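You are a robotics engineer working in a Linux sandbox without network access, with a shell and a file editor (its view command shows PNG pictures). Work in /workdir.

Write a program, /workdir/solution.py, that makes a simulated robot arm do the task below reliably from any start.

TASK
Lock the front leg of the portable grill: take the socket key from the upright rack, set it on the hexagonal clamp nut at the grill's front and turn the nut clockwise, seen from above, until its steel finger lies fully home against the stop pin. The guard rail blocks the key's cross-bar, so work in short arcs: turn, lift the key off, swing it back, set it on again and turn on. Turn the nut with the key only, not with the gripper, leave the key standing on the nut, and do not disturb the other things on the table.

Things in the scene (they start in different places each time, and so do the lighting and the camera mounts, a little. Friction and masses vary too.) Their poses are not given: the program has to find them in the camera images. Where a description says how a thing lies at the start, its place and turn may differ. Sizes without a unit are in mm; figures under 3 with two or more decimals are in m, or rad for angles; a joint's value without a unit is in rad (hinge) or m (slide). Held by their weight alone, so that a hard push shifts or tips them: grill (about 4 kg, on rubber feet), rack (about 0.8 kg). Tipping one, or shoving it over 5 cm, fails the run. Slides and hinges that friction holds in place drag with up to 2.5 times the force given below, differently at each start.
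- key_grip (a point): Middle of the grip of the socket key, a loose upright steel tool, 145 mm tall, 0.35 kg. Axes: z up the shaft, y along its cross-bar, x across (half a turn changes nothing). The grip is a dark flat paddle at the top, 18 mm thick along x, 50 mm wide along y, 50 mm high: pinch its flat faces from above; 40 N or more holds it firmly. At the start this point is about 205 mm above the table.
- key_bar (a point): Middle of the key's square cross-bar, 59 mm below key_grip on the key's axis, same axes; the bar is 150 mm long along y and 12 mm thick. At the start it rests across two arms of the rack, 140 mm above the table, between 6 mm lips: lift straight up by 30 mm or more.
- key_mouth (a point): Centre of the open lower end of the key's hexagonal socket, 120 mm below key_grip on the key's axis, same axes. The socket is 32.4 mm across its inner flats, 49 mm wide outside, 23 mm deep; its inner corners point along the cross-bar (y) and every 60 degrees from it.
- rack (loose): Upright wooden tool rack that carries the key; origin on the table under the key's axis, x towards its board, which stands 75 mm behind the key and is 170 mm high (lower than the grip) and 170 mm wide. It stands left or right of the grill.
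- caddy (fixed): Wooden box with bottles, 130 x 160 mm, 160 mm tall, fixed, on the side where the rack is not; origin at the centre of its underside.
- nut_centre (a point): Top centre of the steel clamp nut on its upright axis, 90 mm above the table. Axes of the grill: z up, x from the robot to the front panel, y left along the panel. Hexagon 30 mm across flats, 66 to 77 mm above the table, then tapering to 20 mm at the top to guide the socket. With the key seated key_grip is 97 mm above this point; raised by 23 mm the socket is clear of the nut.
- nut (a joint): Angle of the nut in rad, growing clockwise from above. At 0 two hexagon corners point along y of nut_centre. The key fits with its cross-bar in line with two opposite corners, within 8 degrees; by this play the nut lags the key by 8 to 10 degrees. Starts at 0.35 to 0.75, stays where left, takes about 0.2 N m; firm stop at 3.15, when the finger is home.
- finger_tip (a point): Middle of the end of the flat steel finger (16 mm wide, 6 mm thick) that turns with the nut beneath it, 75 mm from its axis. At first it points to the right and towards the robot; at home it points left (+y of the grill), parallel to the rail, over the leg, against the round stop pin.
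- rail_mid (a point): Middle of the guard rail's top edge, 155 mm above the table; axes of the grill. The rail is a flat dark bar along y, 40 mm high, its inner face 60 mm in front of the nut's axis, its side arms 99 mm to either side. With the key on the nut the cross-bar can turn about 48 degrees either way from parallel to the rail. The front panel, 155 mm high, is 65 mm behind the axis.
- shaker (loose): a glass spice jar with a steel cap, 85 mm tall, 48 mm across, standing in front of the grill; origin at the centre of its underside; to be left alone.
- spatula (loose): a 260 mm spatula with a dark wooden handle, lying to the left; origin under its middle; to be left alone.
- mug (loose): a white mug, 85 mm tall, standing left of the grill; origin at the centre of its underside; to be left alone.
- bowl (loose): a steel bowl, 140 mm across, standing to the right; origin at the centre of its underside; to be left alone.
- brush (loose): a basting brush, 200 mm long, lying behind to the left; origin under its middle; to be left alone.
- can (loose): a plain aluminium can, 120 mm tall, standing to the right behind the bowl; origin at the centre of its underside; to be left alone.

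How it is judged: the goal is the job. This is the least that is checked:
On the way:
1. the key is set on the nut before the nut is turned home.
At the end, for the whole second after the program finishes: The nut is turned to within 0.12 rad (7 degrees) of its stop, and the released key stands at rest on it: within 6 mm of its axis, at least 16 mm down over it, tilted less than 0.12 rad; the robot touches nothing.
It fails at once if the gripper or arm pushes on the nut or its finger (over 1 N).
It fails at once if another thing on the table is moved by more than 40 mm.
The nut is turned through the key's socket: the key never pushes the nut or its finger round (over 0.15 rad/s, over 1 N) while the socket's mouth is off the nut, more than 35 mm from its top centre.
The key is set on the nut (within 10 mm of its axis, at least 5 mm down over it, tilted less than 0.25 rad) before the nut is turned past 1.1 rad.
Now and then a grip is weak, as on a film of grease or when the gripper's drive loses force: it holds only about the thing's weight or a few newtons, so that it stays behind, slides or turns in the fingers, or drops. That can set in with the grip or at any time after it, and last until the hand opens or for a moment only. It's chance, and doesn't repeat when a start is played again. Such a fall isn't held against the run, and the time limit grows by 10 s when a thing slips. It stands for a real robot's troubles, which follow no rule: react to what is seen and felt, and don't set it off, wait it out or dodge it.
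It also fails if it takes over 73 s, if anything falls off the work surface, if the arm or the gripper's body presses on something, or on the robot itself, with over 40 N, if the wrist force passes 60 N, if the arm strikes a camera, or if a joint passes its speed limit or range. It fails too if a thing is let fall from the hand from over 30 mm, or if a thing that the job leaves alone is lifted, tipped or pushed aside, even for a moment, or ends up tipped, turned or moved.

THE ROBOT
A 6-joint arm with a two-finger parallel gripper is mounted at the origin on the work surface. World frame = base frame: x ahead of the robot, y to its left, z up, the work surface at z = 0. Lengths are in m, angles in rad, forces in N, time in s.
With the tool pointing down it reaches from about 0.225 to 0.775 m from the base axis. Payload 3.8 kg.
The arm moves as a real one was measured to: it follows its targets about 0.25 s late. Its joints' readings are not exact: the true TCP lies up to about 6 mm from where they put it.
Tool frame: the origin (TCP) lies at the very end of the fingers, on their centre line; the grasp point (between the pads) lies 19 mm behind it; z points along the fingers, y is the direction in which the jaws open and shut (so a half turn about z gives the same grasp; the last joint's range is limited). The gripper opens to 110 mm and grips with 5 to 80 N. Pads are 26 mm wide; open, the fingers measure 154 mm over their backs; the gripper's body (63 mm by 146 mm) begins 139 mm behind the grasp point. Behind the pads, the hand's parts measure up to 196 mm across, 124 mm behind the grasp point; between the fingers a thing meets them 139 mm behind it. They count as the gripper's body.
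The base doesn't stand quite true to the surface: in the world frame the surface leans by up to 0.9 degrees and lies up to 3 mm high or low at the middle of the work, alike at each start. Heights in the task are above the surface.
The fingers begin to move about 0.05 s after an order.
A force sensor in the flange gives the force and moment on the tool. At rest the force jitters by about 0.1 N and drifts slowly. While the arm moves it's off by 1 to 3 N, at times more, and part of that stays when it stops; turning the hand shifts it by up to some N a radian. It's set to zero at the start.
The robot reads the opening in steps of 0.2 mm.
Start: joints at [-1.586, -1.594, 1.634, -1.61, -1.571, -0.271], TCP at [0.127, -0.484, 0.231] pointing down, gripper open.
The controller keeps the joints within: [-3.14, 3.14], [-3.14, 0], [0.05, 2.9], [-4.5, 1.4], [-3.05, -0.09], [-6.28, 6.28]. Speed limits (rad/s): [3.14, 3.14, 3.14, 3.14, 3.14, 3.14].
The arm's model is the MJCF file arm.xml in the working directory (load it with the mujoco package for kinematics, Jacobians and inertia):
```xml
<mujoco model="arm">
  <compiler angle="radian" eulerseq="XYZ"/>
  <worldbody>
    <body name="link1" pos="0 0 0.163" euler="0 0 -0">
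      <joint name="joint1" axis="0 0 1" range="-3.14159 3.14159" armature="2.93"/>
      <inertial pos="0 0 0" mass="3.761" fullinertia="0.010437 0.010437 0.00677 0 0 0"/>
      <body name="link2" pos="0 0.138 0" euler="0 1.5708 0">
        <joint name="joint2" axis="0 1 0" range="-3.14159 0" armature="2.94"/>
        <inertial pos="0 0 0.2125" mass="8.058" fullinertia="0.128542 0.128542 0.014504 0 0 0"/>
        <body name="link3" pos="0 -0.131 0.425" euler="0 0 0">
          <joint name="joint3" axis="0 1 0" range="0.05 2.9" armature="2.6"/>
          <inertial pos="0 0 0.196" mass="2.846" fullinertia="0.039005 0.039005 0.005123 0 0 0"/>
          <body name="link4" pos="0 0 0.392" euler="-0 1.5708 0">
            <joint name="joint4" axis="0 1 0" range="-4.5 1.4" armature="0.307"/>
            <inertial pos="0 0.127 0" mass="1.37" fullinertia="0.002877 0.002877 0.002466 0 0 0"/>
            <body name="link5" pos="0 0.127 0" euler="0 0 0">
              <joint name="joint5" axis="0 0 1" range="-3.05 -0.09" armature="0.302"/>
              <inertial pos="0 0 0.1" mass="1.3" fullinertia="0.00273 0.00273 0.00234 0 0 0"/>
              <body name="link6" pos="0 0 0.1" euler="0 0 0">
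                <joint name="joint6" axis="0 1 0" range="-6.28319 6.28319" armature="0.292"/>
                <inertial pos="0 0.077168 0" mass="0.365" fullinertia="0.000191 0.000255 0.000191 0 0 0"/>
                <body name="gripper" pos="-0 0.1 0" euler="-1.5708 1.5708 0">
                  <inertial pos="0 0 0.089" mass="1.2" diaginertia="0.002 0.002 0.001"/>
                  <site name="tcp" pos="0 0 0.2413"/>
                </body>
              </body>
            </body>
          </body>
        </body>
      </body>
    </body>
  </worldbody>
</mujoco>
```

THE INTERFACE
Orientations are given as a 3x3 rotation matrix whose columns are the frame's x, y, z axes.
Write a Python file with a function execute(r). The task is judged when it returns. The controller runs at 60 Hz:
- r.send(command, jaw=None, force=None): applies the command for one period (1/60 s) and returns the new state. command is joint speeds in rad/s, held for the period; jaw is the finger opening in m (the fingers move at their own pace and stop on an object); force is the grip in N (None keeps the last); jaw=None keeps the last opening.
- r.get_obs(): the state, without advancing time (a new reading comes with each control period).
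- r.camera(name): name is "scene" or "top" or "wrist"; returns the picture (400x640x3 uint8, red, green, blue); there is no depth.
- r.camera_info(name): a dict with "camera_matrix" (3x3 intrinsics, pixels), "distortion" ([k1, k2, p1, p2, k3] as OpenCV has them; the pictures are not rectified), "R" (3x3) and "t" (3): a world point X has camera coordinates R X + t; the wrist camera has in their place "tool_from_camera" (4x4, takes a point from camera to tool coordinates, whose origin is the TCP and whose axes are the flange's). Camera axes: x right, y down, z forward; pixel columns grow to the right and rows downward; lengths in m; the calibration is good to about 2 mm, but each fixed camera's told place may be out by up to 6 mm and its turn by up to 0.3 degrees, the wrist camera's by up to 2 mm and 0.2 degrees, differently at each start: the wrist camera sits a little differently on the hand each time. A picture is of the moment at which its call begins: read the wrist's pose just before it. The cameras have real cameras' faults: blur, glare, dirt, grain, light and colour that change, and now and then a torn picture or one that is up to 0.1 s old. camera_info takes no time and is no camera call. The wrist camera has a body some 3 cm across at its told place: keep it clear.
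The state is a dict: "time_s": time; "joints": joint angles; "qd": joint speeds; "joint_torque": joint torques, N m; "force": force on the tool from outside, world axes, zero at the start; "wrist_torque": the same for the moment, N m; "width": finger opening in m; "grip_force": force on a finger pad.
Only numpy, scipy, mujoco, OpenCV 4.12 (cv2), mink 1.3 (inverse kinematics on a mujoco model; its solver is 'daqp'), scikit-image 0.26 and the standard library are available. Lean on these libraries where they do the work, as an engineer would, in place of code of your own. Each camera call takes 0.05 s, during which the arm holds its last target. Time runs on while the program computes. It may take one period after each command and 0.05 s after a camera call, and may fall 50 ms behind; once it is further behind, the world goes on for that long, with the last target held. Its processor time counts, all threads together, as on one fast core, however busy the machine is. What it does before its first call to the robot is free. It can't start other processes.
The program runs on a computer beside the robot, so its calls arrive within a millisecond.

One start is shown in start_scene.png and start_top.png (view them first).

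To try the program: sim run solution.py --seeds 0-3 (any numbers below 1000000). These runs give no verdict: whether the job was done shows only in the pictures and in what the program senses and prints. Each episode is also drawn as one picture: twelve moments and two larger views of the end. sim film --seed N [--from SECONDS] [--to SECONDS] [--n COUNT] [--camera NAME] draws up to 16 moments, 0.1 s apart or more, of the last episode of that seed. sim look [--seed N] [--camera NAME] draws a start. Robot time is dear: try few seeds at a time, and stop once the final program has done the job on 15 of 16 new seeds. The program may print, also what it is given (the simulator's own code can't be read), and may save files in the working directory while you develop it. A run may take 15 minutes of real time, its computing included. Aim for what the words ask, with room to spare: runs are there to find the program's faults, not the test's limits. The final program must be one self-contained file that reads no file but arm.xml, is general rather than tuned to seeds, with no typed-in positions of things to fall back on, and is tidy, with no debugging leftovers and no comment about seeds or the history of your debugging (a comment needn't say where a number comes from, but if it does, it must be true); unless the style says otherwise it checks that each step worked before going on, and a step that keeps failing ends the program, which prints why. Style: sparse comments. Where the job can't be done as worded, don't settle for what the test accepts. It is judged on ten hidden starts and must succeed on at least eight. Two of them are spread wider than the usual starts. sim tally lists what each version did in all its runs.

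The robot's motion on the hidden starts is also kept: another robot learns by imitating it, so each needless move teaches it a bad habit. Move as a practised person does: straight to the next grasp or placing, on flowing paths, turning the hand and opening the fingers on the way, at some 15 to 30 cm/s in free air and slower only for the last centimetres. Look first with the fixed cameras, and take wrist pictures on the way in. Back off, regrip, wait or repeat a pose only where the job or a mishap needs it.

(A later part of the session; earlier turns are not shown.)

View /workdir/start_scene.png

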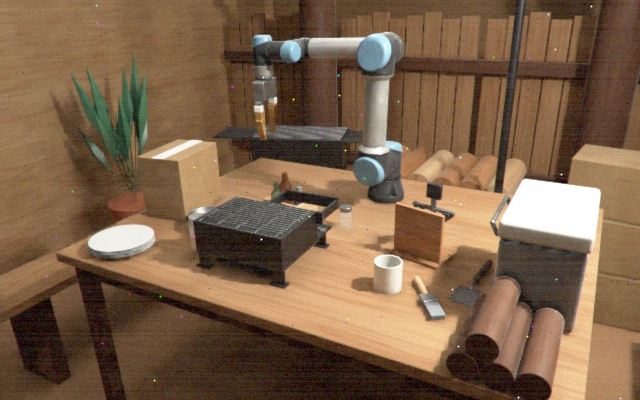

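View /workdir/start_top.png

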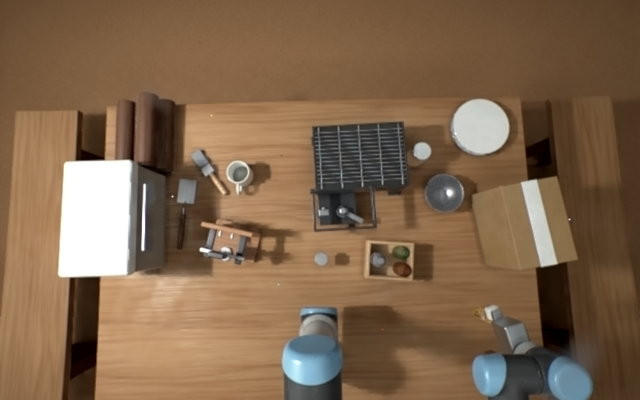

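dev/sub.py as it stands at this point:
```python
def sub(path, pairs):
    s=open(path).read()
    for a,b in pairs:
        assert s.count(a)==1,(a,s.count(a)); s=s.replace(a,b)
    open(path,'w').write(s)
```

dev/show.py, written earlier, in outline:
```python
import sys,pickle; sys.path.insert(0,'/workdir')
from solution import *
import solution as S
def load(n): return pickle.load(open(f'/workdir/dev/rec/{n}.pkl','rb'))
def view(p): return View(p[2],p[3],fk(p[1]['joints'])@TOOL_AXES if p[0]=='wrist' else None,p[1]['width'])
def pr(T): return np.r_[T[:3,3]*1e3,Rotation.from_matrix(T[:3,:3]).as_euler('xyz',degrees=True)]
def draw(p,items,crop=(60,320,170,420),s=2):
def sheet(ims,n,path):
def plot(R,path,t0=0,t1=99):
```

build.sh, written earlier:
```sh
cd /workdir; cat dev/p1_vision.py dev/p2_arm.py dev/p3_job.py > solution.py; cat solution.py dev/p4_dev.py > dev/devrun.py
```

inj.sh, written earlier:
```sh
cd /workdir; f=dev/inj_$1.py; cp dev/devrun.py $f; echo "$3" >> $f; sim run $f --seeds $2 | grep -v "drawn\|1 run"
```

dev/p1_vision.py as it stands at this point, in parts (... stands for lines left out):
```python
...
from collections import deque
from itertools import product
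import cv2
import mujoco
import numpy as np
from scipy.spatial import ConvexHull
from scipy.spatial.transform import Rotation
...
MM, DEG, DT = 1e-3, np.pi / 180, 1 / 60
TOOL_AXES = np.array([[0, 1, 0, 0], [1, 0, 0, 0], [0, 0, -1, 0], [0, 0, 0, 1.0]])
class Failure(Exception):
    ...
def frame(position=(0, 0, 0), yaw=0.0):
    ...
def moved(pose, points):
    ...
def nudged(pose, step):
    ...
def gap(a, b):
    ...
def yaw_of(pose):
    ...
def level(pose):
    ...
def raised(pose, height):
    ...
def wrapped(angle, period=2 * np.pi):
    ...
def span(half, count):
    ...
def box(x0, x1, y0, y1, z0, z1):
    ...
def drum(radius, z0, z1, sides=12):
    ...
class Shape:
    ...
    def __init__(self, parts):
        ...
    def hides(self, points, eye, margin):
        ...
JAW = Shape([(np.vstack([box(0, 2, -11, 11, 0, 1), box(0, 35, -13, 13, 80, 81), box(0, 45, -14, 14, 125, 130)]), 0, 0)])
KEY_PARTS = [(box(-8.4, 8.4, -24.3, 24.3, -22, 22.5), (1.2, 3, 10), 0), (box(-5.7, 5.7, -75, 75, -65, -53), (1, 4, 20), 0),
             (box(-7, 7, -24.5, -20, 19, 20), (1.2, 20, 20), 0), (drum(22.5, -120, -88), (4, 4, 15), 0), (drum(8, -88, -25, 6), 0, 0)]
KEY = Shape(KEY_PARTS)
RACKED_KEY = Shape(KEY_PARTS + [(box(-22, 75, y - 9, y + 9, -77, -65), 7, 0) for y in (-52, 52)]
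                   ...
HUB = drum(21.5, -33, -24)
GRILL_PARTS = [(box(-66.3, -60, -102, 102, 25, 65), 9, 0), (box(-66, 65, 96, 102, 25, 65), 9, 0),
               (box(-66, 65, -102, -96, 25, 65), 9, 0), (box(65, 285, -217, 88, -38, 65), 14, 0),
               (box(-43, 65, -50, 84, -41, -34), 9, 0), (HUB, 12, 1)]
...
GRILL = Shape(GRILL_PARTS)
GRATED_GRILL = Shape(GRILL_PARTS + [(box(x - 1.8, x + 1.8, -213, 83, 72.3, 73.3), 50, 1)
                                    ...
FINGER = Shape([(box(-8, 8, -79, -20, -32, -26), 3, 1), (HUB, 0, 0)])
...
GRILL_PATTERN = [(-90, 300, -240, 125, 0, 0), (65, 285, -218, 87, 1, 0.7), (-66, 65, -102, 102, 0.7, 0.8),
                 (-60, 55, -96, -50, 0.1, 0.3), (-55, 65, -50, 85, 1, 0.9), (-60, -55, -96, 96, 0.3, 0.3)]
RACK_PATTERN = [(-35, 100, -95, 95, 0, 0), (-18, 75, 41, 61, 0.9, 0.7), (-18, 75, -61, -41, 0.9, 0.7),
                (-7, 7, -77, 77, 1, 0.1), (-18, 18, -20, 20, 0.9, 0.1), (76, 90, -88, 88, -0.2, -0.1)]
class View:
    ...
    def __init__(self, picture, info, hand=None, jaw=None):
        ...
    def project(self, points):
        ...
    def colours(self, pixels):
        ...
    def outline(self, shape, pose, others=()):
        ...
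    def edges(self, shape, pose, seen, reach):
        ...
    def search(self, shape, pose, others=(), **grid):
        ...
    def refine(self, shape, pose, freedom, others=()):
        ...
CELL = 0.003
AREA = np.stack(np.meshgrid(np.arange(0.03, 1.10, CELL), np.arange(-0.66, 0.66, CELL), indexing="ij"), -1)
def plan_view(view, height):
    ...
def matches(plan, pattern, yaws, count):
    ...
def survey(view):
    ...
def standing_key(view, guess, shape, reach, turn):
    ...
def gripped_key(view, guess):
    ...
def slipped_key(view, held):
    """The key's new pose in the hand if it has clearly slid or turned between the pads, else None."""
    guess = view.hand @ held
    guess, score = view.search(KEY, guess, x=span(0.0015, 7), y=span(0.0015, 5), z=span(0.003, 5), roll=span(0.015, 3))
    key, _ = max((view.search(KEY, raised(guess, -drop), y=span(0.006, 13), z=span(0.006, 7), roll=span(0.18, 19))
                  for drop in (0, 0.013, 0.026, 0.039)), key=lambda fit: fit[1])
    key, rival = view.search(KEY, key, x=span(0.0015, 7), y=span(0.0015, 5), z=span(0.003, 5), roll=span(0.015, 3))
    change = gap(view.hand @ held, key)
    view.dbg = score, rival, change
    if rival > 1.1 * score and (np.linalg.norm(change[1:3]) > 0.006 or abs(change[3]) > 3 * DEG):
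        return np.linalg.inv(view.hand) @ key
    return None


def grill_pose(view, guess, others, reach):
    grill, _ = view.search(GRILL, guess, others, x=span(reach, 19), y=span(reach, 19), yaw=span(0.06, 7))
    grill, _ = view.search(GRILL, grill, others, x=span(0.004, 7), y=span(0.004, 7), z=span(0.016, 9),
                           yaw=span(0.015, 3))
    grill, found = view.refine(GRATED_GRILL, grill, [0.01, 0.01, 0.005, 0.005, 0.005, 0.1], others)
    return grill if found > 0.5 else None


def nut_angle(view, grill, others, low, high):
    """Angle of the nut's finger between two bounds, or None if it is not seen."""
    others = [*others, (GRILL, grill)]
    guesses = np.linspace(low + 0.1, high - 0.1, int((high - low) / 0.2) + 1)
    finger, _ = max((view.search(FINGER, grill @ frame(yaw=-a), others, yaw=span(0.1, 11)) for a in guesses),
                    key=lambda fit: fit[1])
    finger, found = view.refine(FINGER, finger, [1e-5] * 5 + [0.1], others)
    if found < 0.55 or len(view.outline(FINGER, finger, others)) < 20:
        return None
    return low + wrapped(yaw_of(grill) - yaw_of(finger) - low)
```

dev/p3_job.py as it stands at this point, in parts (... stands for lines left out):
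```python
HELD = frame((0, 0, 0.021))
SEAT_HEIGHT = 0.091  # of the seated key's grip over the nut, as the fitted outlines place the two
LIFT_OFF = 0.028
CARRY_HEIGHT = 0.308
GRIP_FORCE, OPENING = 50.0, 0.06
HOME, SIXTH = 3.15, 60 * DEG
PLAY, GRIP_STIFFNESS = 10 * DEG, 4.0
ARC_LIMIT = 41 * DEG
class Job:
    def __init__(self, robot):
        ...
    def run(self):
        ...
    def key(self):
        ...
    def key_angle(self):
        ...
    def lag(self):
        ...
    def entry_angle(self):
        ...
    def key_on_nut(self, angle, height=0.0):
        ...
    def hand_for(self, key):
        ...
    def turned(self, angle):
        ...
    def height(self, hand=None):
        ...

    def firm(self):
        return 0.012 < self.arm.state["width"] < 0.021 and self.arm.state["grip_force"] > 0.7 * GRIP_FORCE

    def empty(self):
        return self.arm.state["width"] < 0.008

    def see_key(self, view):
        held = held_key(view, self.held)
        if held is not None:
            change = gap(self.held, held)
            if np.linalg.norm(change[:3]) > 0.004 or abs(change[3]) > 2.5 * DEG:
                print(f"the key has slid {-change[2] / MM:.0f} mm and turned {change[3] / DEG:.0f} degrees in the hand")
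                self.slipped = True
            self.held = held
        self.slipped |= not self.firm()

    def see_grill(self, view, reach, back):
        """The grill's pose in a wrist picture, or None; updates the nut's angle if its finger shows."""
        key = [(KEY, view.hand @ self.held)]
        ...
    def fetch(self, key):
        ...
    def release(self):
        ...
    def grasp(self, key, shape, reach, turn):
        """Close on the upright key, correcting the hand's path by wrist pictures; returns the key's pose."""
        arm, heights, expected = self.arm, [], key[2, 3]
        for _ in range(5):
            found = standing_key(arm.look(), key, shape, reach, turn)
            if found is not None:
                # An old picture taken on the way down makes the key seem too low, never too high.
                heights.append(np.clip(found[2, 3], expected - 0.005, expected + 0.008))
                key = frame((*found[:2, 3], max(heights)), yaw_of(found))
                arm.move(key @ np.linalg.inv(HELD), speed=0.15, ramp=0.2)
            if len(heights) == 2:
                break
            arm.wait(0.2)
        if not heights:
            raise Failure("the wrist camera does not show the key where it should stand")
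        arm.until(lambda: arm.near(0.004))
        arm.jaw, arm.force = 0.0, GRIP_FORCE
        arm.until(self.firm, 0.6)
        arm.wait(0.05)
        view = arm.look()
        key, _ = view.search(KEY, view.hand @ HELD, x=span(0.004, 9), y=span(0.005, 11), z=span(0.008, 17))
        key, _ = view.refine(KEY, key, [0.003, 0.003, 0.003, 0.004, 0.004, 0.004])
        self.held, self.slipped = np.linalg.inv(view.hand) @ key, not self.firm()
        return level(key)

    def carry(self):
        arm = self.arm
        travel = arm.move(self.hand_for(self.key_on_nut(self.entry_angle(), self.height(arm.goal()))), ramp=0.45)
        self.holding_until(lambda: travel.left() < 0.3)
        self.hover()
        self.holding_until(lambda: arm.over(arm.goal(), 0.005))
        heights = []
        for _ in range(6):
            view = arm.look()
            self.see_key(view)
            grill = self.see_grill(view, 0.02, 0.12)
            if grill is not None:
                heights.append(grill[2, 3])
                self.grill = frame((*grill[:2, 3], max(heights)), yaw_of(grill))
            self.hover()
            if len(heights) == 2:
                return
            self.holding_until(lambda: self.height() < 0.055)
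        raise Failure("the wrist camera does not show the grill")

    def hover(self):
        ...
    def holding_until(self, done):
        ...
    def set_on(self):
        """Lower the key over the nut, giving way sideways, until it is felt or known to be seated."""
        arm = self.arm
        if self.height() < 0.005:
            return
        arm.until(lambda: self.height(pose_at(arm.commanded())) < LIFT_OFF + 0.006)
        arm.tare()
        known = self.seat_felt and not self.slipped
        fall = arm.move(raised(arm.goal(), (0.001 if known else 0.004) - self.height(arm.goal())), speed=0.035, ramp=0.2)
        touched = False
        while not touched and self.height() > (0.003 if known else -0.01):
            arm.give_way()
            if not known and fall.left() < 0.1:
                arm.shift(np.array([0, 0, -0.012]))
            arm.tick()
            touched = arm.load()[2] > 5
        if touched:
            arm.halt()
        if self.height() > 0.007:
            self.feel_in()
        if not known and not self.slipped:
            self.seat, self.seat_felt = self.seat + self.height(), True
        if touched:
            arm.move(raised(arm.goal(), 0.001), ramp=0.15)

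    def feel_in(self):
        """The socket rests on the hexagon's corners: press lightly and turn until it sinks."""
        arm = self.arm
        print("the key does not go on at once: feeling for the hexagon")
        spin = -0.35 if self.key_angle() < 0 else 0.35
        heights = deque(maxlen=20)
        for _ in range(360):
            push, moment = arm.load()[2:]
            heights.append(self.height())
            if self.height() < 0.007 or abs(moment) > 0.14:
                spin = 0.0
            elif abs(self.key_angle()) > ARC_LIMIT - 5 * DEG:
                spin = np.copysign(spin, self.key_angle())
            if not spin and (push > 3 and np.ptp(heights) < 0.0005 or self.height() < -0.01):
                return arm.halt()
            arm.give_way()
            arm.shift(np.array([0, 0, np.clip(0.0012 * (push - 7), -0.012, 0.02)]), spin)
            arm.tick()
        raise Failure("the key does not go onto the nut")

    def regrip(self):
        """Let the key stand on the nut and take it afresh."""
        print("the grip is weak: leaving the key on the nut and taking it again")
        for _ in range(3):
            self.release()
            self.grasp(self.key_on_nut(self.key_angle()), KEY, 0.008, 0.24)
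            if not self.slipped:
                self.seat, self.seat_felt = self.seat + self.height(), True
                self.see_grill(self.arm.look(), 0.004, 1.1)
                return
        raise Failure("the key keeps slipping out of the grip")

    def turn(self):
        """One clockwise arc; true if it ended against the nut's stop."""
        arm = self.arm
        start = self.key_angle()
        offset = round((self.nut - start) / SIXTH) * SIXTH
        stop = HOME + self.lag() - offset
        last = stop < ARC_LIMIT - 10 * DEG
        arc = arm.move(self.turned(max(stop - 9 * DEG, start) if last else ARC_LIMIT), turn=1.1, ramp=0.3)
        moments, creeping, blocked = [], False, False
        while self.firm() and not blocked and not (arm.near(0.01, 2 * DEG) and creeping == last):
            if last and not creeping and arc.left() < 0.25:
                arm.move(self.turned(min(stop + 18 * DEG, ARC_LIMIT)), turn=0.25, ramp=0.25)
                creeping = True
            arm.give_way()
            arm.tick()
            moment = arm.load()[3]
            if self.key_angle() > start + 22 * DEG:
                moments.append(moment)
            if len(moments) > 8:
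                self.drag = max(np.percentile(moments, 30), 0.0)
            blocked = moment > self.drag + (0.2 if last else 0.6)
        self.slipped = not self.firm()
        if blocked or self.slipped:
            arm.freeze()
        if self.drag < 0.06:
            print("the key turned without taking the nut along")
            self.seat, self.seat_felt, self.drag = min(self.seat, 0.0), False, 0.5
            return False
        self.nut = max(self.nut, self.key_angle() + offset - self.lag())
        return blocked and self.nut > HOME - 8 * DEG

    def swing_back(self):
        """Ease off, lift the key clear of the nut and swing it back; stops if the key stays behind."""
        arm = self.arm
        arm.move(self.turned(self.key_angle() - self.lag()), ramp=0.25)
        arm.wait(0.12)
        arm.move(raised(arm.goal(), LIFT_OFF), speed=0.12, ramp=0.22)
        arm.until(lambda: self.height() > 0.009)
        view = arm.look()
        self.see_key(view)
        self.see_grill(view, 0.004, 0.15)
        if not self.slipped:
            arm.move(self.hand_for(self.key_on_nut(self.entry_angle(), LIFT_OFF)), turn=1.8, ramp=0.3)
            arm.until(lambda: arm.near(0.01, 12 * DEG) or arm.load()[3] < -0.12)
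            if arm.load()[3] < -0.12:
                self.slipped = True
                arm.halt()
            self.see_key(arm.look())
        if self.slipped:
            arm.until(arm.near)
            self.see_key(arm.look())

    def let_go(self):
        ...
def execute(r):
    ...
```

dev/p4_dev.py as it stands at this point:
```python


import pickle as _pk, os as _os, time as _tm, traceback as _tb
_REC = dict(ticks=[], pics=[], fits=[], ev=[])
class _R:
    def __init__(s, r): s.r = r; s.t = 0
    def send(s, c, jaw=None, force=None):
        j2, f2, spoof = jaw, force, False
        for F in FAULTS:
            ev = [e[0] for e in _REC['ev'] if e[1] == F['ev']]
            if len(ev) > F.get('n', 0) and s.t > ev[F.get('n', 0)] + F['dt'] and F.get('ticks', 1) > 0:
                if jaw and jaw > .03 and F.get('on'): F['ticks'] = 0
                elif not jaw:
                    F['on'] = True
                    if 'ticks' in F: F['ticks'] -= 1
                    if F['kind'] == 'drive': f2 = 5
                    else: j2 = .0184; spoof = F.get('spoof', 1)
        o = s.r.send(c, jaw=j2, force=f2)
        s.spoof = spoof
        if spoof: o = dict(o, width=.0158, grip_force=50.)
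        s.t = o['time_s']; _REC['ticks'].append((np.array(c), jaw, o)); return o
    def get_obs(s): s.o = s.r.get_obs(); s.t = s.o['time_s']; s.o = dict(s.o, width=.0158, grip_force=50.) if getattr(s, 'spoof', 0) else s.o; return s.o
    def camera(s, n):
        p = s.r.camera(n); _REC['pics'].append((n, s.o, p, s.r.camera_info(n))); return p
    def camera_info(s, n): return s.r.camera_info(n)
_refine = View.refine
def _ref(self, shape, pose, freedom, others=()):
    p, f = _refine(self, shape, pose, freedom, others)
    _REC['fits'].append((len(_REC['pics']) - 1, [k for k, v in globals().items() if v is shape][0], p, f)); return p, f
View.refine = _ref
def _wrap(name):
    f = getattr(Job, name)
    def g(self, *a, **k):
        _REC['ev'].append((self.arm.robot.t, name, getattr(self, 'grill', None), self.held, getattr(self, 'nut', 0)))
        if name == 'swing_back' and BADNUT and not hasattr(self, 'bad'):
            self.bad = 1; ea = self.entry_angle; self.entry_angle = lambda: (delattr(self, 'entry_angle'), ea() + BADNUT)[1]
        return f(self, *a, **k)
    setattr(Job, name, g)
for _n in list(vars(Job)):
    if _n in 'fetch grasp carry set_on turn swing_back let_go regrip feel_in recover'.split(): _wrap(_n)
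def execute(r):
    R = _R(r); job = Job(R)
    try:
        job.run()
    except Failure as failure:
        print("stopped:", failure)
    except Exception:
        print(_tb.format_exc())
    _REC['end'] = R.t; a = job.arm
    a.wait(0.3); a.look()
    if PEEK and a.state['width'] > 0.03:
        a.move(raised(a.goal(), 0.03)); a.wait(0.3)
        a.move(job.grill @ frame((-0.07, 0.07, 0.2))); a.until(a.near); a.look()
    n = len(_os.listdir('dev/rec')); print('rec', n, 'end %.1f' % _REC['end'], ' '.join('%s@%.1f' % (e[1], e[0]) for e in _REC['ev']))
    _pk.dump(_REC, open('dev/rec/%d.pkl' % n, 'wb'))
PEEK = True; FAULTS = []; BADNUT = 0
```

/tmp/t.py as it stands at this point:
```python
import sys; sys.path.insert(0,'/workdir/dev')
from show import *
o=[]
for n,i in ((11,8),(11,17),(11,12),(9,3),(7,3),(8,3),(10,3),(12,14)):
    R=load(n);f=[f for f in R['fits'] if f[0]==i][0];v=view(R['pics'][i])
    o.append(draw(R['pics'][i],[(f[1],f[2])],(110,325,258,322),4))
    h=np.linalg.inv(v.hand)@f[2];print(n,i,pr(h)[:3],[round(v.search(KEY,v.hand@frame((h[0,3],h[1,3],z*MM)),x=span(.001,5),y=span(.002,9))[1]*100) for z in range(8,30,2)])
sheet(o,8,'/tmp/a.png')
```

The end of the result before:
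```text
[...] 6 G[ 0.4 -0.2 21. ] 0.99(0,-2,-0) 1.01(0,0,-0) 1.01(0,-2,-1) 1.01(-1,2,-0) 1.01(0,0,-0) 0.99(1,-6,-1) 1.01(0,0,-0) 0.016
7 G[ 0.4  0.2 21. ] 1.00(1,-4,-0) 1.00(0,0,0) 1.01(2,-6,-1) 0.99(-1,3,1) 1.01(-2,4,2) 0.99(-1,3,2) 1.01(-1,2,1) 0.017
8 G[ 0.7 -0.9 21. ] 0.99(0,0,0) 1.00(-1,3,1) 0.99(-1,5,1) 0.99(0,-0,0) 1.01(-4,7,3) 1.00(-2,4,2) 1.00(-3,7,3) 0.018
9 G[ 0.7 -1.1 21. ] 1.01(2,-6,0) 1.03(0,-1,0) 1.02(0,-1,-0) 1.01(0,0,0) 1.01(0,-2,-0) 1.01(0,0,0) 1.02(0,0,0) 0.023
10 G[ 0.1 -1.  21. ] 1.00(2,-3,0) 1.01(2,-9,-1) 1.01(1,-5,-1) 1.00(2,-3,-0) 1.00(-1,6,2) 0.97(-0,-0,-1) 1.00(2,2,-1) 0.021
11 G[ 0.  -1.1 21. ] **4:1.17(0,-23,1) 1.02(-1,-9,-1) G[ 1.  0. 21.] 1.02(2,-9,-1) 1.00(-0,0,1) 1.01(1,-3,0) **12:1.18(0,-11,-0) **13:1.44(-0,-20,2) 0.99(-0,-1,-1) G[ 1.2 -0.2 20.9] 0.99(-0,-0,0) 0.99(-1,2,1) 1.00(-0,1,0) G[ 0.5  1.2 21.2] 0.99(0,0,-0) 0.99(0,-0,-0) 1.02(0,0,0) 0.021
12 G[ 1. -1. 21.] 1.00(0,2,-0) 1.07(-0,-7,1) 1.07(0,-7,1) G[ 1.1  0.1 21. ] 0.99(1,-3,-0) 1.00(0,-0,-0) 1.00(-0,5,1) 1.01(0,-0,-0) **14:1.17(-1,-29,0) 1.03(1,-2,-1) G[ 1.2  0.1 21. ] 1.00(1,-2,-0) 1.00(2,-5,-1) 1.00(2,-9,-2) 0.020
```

```bash
cd /workdir; python - <<'E'
import sys; sys.path.insert(0,'dev')
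from sub import sub
sub('dev/p1_vision.py',[("    view.dbg = score, rival, change\n",""),("rival > 1.1 * score and (np.linalg.norm(change[1:3]) > 0.006","rival > 1.065 * score and (np.linalg.norm(change[1:3]) > 0.005"),
("def nut_angle(view, grill, others, low, high):","def nut_angle(view, grill, others, low, high):"),
("found < 0.55 or","found < 0.6 or"),
])
s=open('dev/p3_job.py').read()
def repl(name,nxt,text):
    global s
    a=s.index('    def '+name); b=s.index('    def '+nxt); s=s[:a]+text+'\n'+s[b:]
repl('see_key','see_grill','''    def see_key(self, view):
        held = None if self.empty() else slipped_key(view, self.held)
        if held is not None:
            change = gap(self.held, held)
            print(f"the key has slid {-change[2] / MM:.0f} mm and turned {change[3] / DEG:.0f} degrees in the hand")
            self.held = held
        self.slipped |= held is not None or not self.firm()
''')
repl('feel_in','regrip','''    def feel_in(self):
        """The socket may rest on the hexagon's corners: press lightly and turn until it sinks."""
        arm = self.arm
        print("the key does not go on at once: feeling for the hexagon")
        perch, start = self.height(), self.key_angle()
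        spin = -0.4 if start < 0 else 0.4
        heights = deque(maxlen=20)
        for _ in range(420):
            push, angle = arm.load()[2], self.key_angle()
            heights.append(self.height())
            if self.height() < perch - 0.003 or abs(angle - start) > SIXTH or -np.sign(spin) * angle > ARC_LIMIT - 8 * DEG:
                spin = 0.0
            if not spin and (push > 3 and np.ptp(heights) < 0.0005 or self.height() < -0.01):
                break
            arm.give_way()
            arm.shift(np.array([0, 0, np.clip(0.0012 * (push - 7), -0.012, 0.02)]), spin)
            arm.tick()
        arm.halt()
        if self.height() > 0.013:
            raise Failure("the key does not go onto the nut")
        self.see_grill(arm.look(), 0.004, 0.7, 0.9)
''')
repl('see_grill','fetch','''    def see_grill(self, view, reach, back, ahead):
        """The grill's pose in a wrist picture, or None; updates the nut's angle if its finger shows."""
        key = [(KEY, view.hand @ self.held)]
        grill = grill_pose(view, self.grill, key, reach)
        if grill is not None:
            for low, high in ((0.13, 0.13), (back, ahead)):
                angle = nut_angle(view, grill, key, self.nut - low, min(self.nut + high, HOME + 0.1))
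                if angle is not None:
                    self.nut = angle
                    break
        return grill

    # ------------------------------------------------------------ steps
''')
open('dev/p3_job.py','w').write(s)
sub('dev/p3_job.py',[
("""        key, _ = view.search(KEY, view.hand @ HELD, x=span(0.004, 9), y=span(0.005, 11), z=span(0.008, 17))
        key, _ = view.refine(KEY, key, [0.003, 0.003, 0.003, 0.004, 0.004, 0.004])
        self.held, self.slipped = np.linalg.inv(view.hand) @ key, not self.firm()
        return level(key)
""","""        self.held, self.slipped = gripped_key(view, frame(key[:3, 3], yaw_of(view.hand))), not self.firm()
        return level(view.hand @ self.held)
"""),
("self.see_grill(view, 0.02, 0.12)","self.see_grill(view, 0.02, 0.35, 0.35)"),
("self.see_grill(view, 0.004, 0.15)","self.see_grill(view, 0.004, 1.2, 0.13)"),
("""                self.see_grill(self.arm.look(), 0.004, 1.1)
""","""                self.arm.move(raised(self.arm.goal(), 0.001), ramp=0.15)
                self.see_grill(self.arm.look(), 0.004, 1.1, 0.3)
"""),
("""        if self.height() > 0.007:
            self.feel_in()
        if not known and not self.slipped:
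""","""        if touched and self.height() > (0.0045 if known else 0.0065):
            self.see_key(arm.look())
            if self.height() > 0.0045:
                self.feel_in()
                known = False
        if not known and not self.slipped:
"""),
("""        arc = arm.move(self.turned(max""","""        if not last and start > ARC_LIMIT - 22 * DEG:
            return False
        arc = arm.move(self.turned(max"""),
("""                self.drag = max(np.percentile(moments, 30), 0.0)
""","""                self.drag = max(np.percentile(moments[-50:], 30), 0.0)
"""),
("""        if self.drag < 0.06:
""","""        if len(moments) > 8 and np.percentile(moments, 70) < 0.11 and not self.slipped:
"""),
("""        arm.move(self.turned(self.key_angle() - self.lag()), ramp=0.25)
""","""        arm.move(self.turned(self.key_angle() - (self.lag() if arm.load()[3] > 0.1 else 0)), ramp=0.25)
"""),
("""            arm.until(lambda: arm.near(0.01, 12 * DEG) or arm.load()[3] < -0.12)
            if arm.load()[3] < -0.12:
""","""            dragging = min(arm.load()[3], 0) - 0.16
            arm.until(lambda: arm.near(0.01, 12 * DEG) or arm.load()[3] < dragging)
            if arm.load()[3] < dragging:
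"""),
("self.nut > HOME - 8 * DEG","self.nut > HOME - 12 * DEG"),
])
sub('dev/p4_dev.py',[("a.wait(0.3); a.look()","a.wait(0.3 if a.state['width'] > .03 else 1.2); a.look(); a.look('top'); a.look('scene')")])
E
sh dev/build.sh
sh dev/inj.sh c 10 "FAULTS=[dict(ev='carry',dt=1.0,kind='grease',ticks=14,spoof=0)]" &
sleep 3; sh dev/inj.sh d 14 "FAULTS=[dict(ev='carry',dt=0.45,kind='grease',ticks=14,spoof=0)]" &
sleep 3; sh dev/inj.sh e 15 "FAULTS=[dict(ev='carry',dt=1.3,kind='grease',ticks=14,spoof=0)]"; wait
sh dev/inj.sh f 16 "FAULTS=[dict(ev='carry',dt=1.9,kind='grease',ticks=14,spoof=0)]"; ls dev/rec
cat > /tmp/t.py <<'E'
import sys; sys.path.insert(0,'/workdir/dev')
from show import *
o=[]
for n in sys.argv[1:]:
    R=load(n);P=R['pics']
    o+=[[p for p in P if p[0]=='wrist'][-1][2][...,::-1],cv2.resize([p for p in P if p[0]=='top'][-1][2][100:300,160:480,::-1],None,fx=2,fy=2),cv2.resize([p for p in P if p[0]=='scene'][-1][2][110:310,130:450,::-1],None,fx=2,fy=2)]
sheet(o,3,'/tmp/a.png')
E
python /tmp/t.py 13 14 15 16
```

View /tmp/a.png

```text
seed 10: ran (7.42 s, 0.18 s of it while the program computed)
  peaks (forces smoothed over 0.04 s; joint_speed as a share of its limit): {'wrist_N': 8.17, 'joint_speed': 0.37}
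  printed:
    stopped: the key has dropped
    rec 13 end 4.8 fetch@0.0 grasp@1.7 carry@3.4
seed 14: ran (8.84 s, 0.21 s of it while the program computed)
  peaks (forces smoothed over 0.04 s; joint_speed as a share of its limit): {'wrist_N': 8.8, 'joint_speed': 0.3}
  printed:
    stopped: the key has dropped
    rec 14 end 6.2 fetch@0.0 grasp@3.7 carry@5.4
seed 15: ran (10.83 s, 0.22 s of it while the program computed)
  peaks (forces smoothed over 0.04 s; joint_speed as a share of its limit): {'wrist_N': 7.87, 'joint_speed': 0.29}
  printed:
    the grip is weak: leaving the key in the rack and taking it again
    stopped: the key has dropped
    rec 15 end 8.2 fetch@0.0 grasp@3.6 grasp@5.4 carry@6.5
seed 16: ran (13.39 s, 0.19 s of it while the program computed)
  peaks (forces smoothed over 0.04 s; joint_speed as a share of its limit): {'wrist_N': 7.97, 'joint_speed': 0.42}
  printed:
    the key has slid 17 mm and turned 2 degrees in the hand
    the grip is weak: leaving the key on the nut and taking it again
    stopped: the wrist camera does not show the key where it should stand
    rec 16 end 10.1 fetch@0.0 grasp@2.4 carry@4.1 set_on@6.3 regrip@8.6 grasp@8.8
0.pkl
1.pkl
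10.pkl
11.pkl
12.pkl
13.pkl
14.pkl
15.pkl
16.pkl
2.pkl
3.pkl
4.pkl
5.pkl
6.pkl
7.pkl
8.pkl
9.pkl
```

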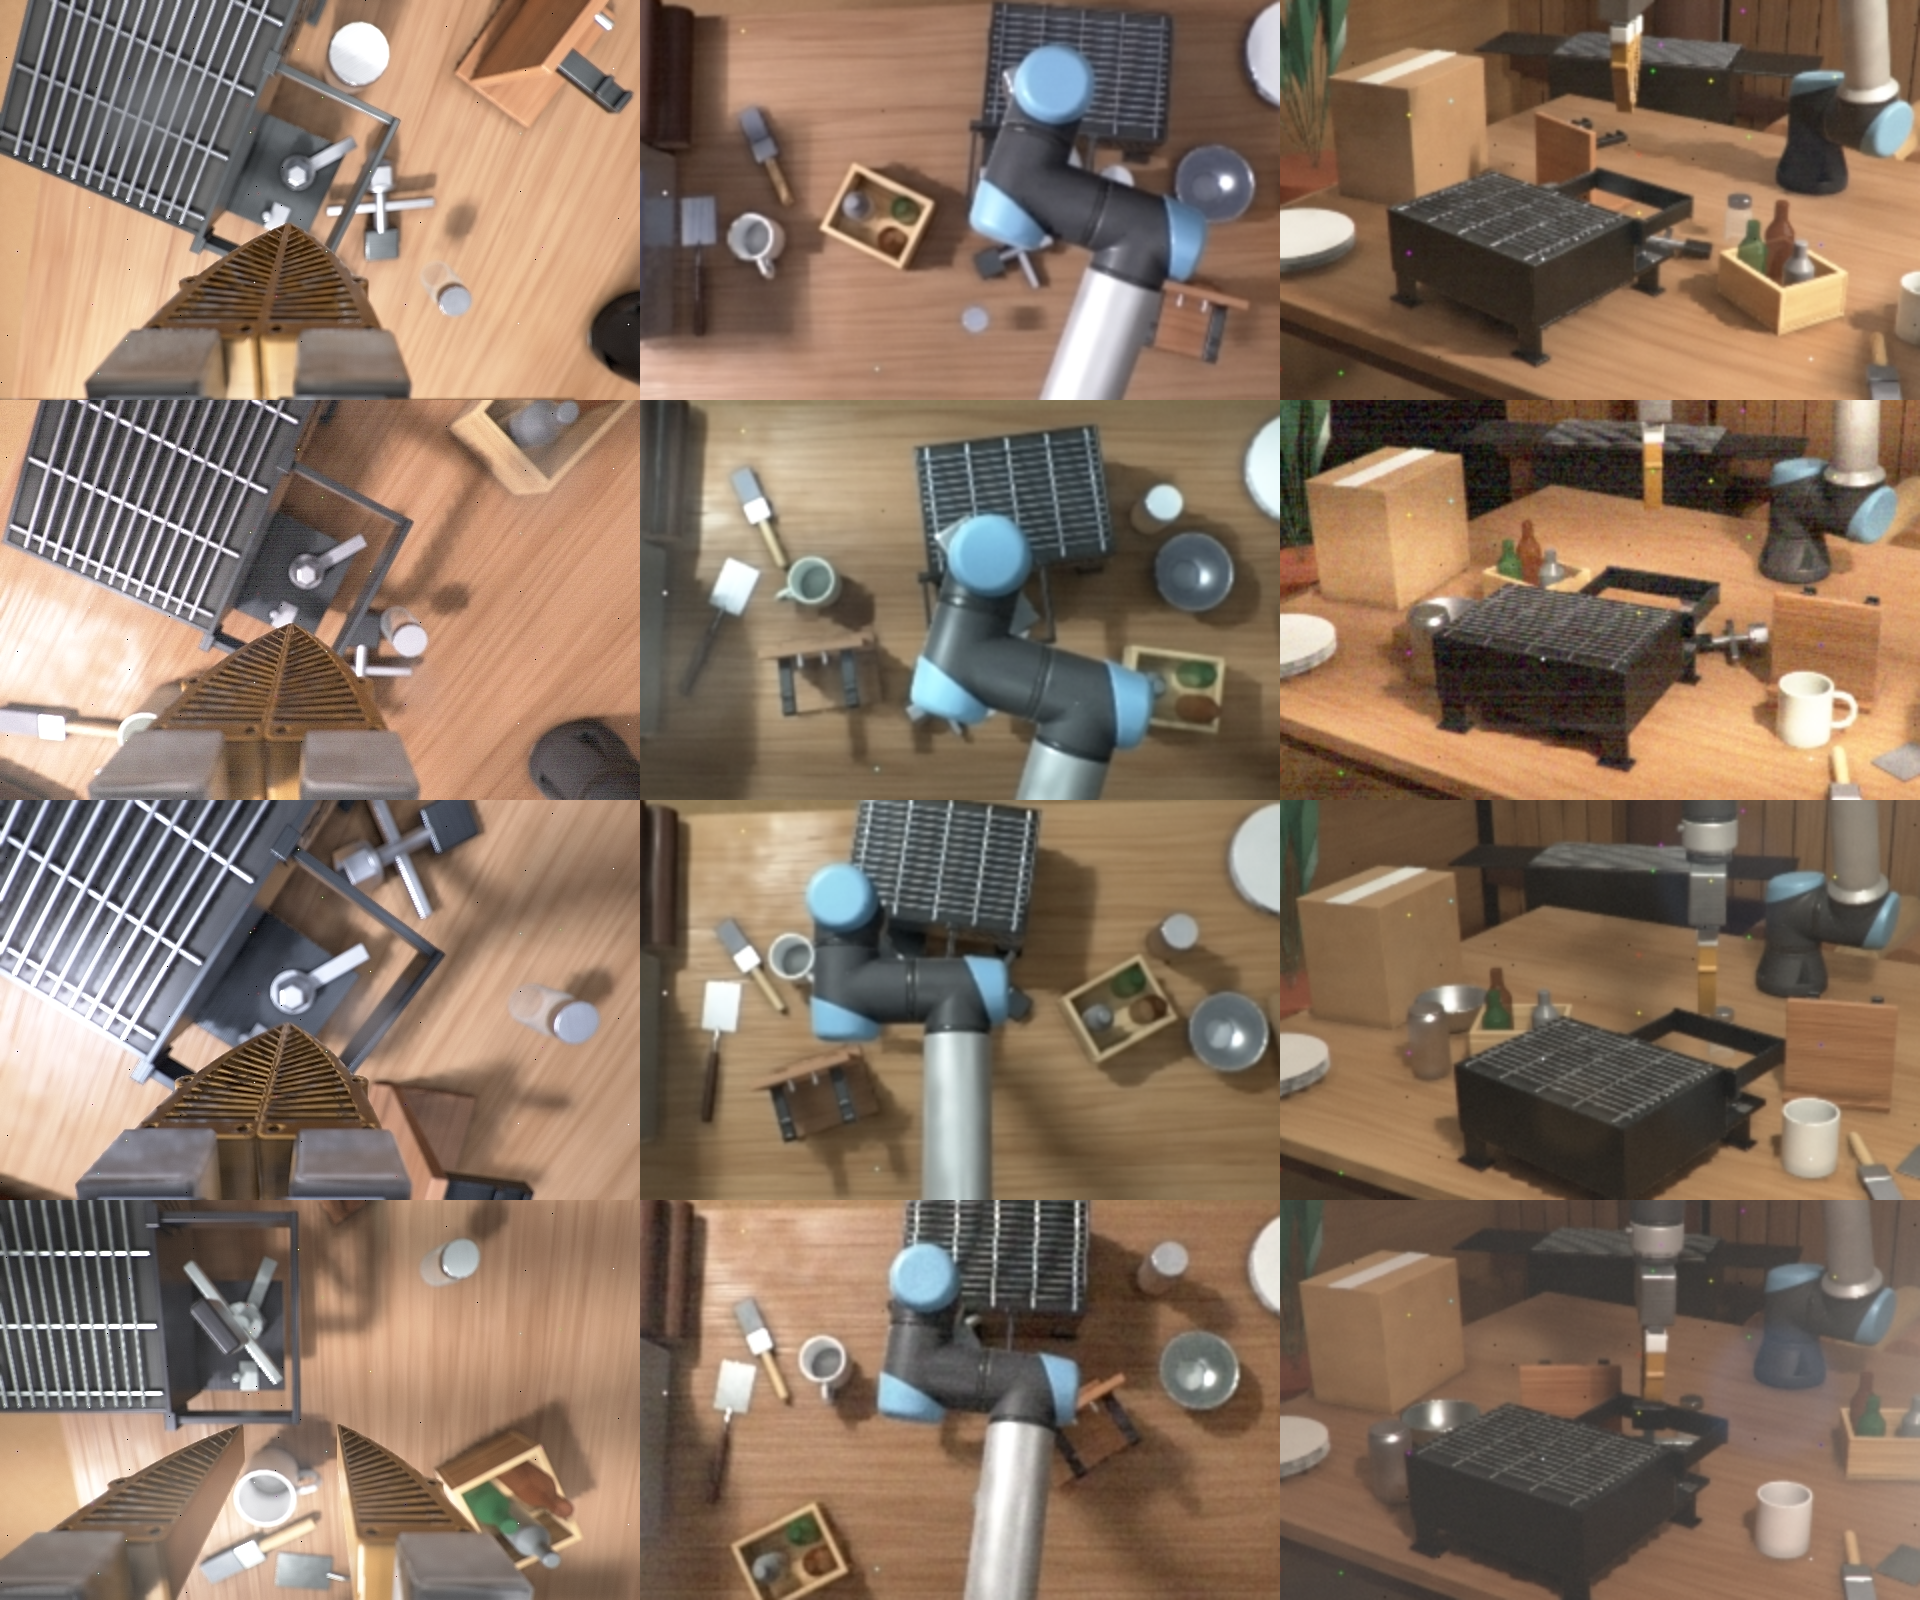

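```bash
cd /workdir; python dev/show.py 16 5 10| cut -c1-120;cat > /tmp/t.py <<'E'
import sys; sys.path.insert(0,'/workdir/dev')
from show import *
R=load(15)
print([(round(k[2]['time_s'],2),round(k[2]['grip_force'],1),round(k[2]['width']*1e3,1),round(float(k[2]['force'][2]),1)) for k in R['ticks'] if 4.5<k[2]['time_s']<5.4])
E
python /tmp/t.py
```

View /tmp/a.png

View /tmp/b.png

```text
1 2.42 KEY 0.66 [ 477.4 -215.6  199.8   -0.1   -0.1   31.7] [ 13.2   2.9 -71.5  -0.1  -0.    1.7]
2 2.67 KEY 0.72 [ 477.7 -215.3  200.3   -0.1    0.    31.1] [  8.7   2.2 -42.4  -0.1   0.    0.9]
3 3.54 KEY 0.76 [ 479.2 -214.4  200.3   -0.    -0.    31.1] [ 1.8  0.1 20.3  0.  -0.  -0. ]
5 5.84 GRATED 0.80 [645.8  32.   94.    0.2  -0.1  -2.9] 
5 5.84 FINGER 1.00 [645.8  32.   94.    0.2  -0.1 -26. ] 
6 6.26 GRATED 0.77 [646.2  32.3  88.4   0.2  -0.   -3.1] 
6 6.26 FINGER 0.83 [646.2  32.3  88.4   0.2   0.  -26. ] 
7 8.81 KEY 0.23 [650.   30.2 183.9  -0.    0.   29.5] [ 4.4 -6.5 14.   1.7  0.2 -4.5]
8 9.06 KEY 0.24 [649.4  30.1 186.1   0.   -0.   19.2] [  3.8  -6.3  16.8   1.7   0.4 -14.8]
9 9.31 KEY 0.22 [649.4  29.9 186.8   0.1  -0.   19.4] [  3.7  -6.4  17.5   1.8   0.4 -14.6]
10 9.56 KEY 0.23 [649.4  30.  186.5   0.1   0.   19.4] [  3.7  -6.3  17.2   1.7   0.4 -14.7]
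11 9.81 KEY 0.20 [647.1  26.6 187.4  -0.   -0.   44.7] [-0.  -7.9 18.1  1.7 -0.3 10.7]
[(4.52, 0.0, 60.0, 0.4), (4.53, 0.0, 60.0, 0.0), (4.55, 0.0, 60.0, 0.2), (4.57, 0.0, 58.3, -0.3), (4.58, 0.0, 55.2, -0.0), (4.6, 0.0, 50.9, 0.5), (4.62, 0.0, 45.8, 0.5), (4.63, 0.0, 40.1, 0.4), (4.65, 0.0, 34.1, 0.3), (4.67, 0.2, 27.6, 0.0), (4.68, 0.5, 21.1, 1.2), (4.7, 49.7, 16.6, 9.0), (4.72, 49.8, 16.1, -0.6), (4.73, 49.9, 15.8, 4.1), (4.75, 50.0, 15.8, 5.2), (4.82, 50.0, 15.8, 7.5), (4.83, 50.0, 15.8, 7.7), (4.85, 50.0, 15.8, 7.9), (4.87, 50.0, 15.8, 8.2), (4.88, 50.1, 15.8, 2.7), (4.9, 29.3, 16.6, 2.8), (4.97, 17.6, 17.3, 1.8), (4.98, 17.3, 17.3, 0.5), (5.0, 17.1, 17.3, -0.1), (5.02, 17.0, 17.3, -0.5), (5.03, 17.0, 17.3, -0.7), (5.05, 17.0, 17.3, -0.9), (5.07, 17.0, 17.3, -0.9), (5.08, 17.0, 17.3, -0.9), (5.1, 17.0, 17.3, -0.7), (5.12, 17.0, 17.3, -0.9), (5.13, 17.0, 17.3, -0.9), (5.15, 17.0, 17.3, -0.7), (5.17, 17.0, 17.3, -0.6), (5.18, 17.0, 17.3, -0.6), (5.2, 17.0, 17.3, -0.6), (5.27, 17.0, 17.3, -0.7), (5.28, 17.0, 17.3, -0.4), (5.3, 17.0, 17.3, -0.5), (5.32, 0.0, 18.7, 0.3), (5.33, 0.0, 22.1, 0.4), (5.35, 0.0, 26.4, 0.7), (5.37, 0.0, 31.4, 0.8), (5.38, 0.0, 37.2, 0.7)]
```

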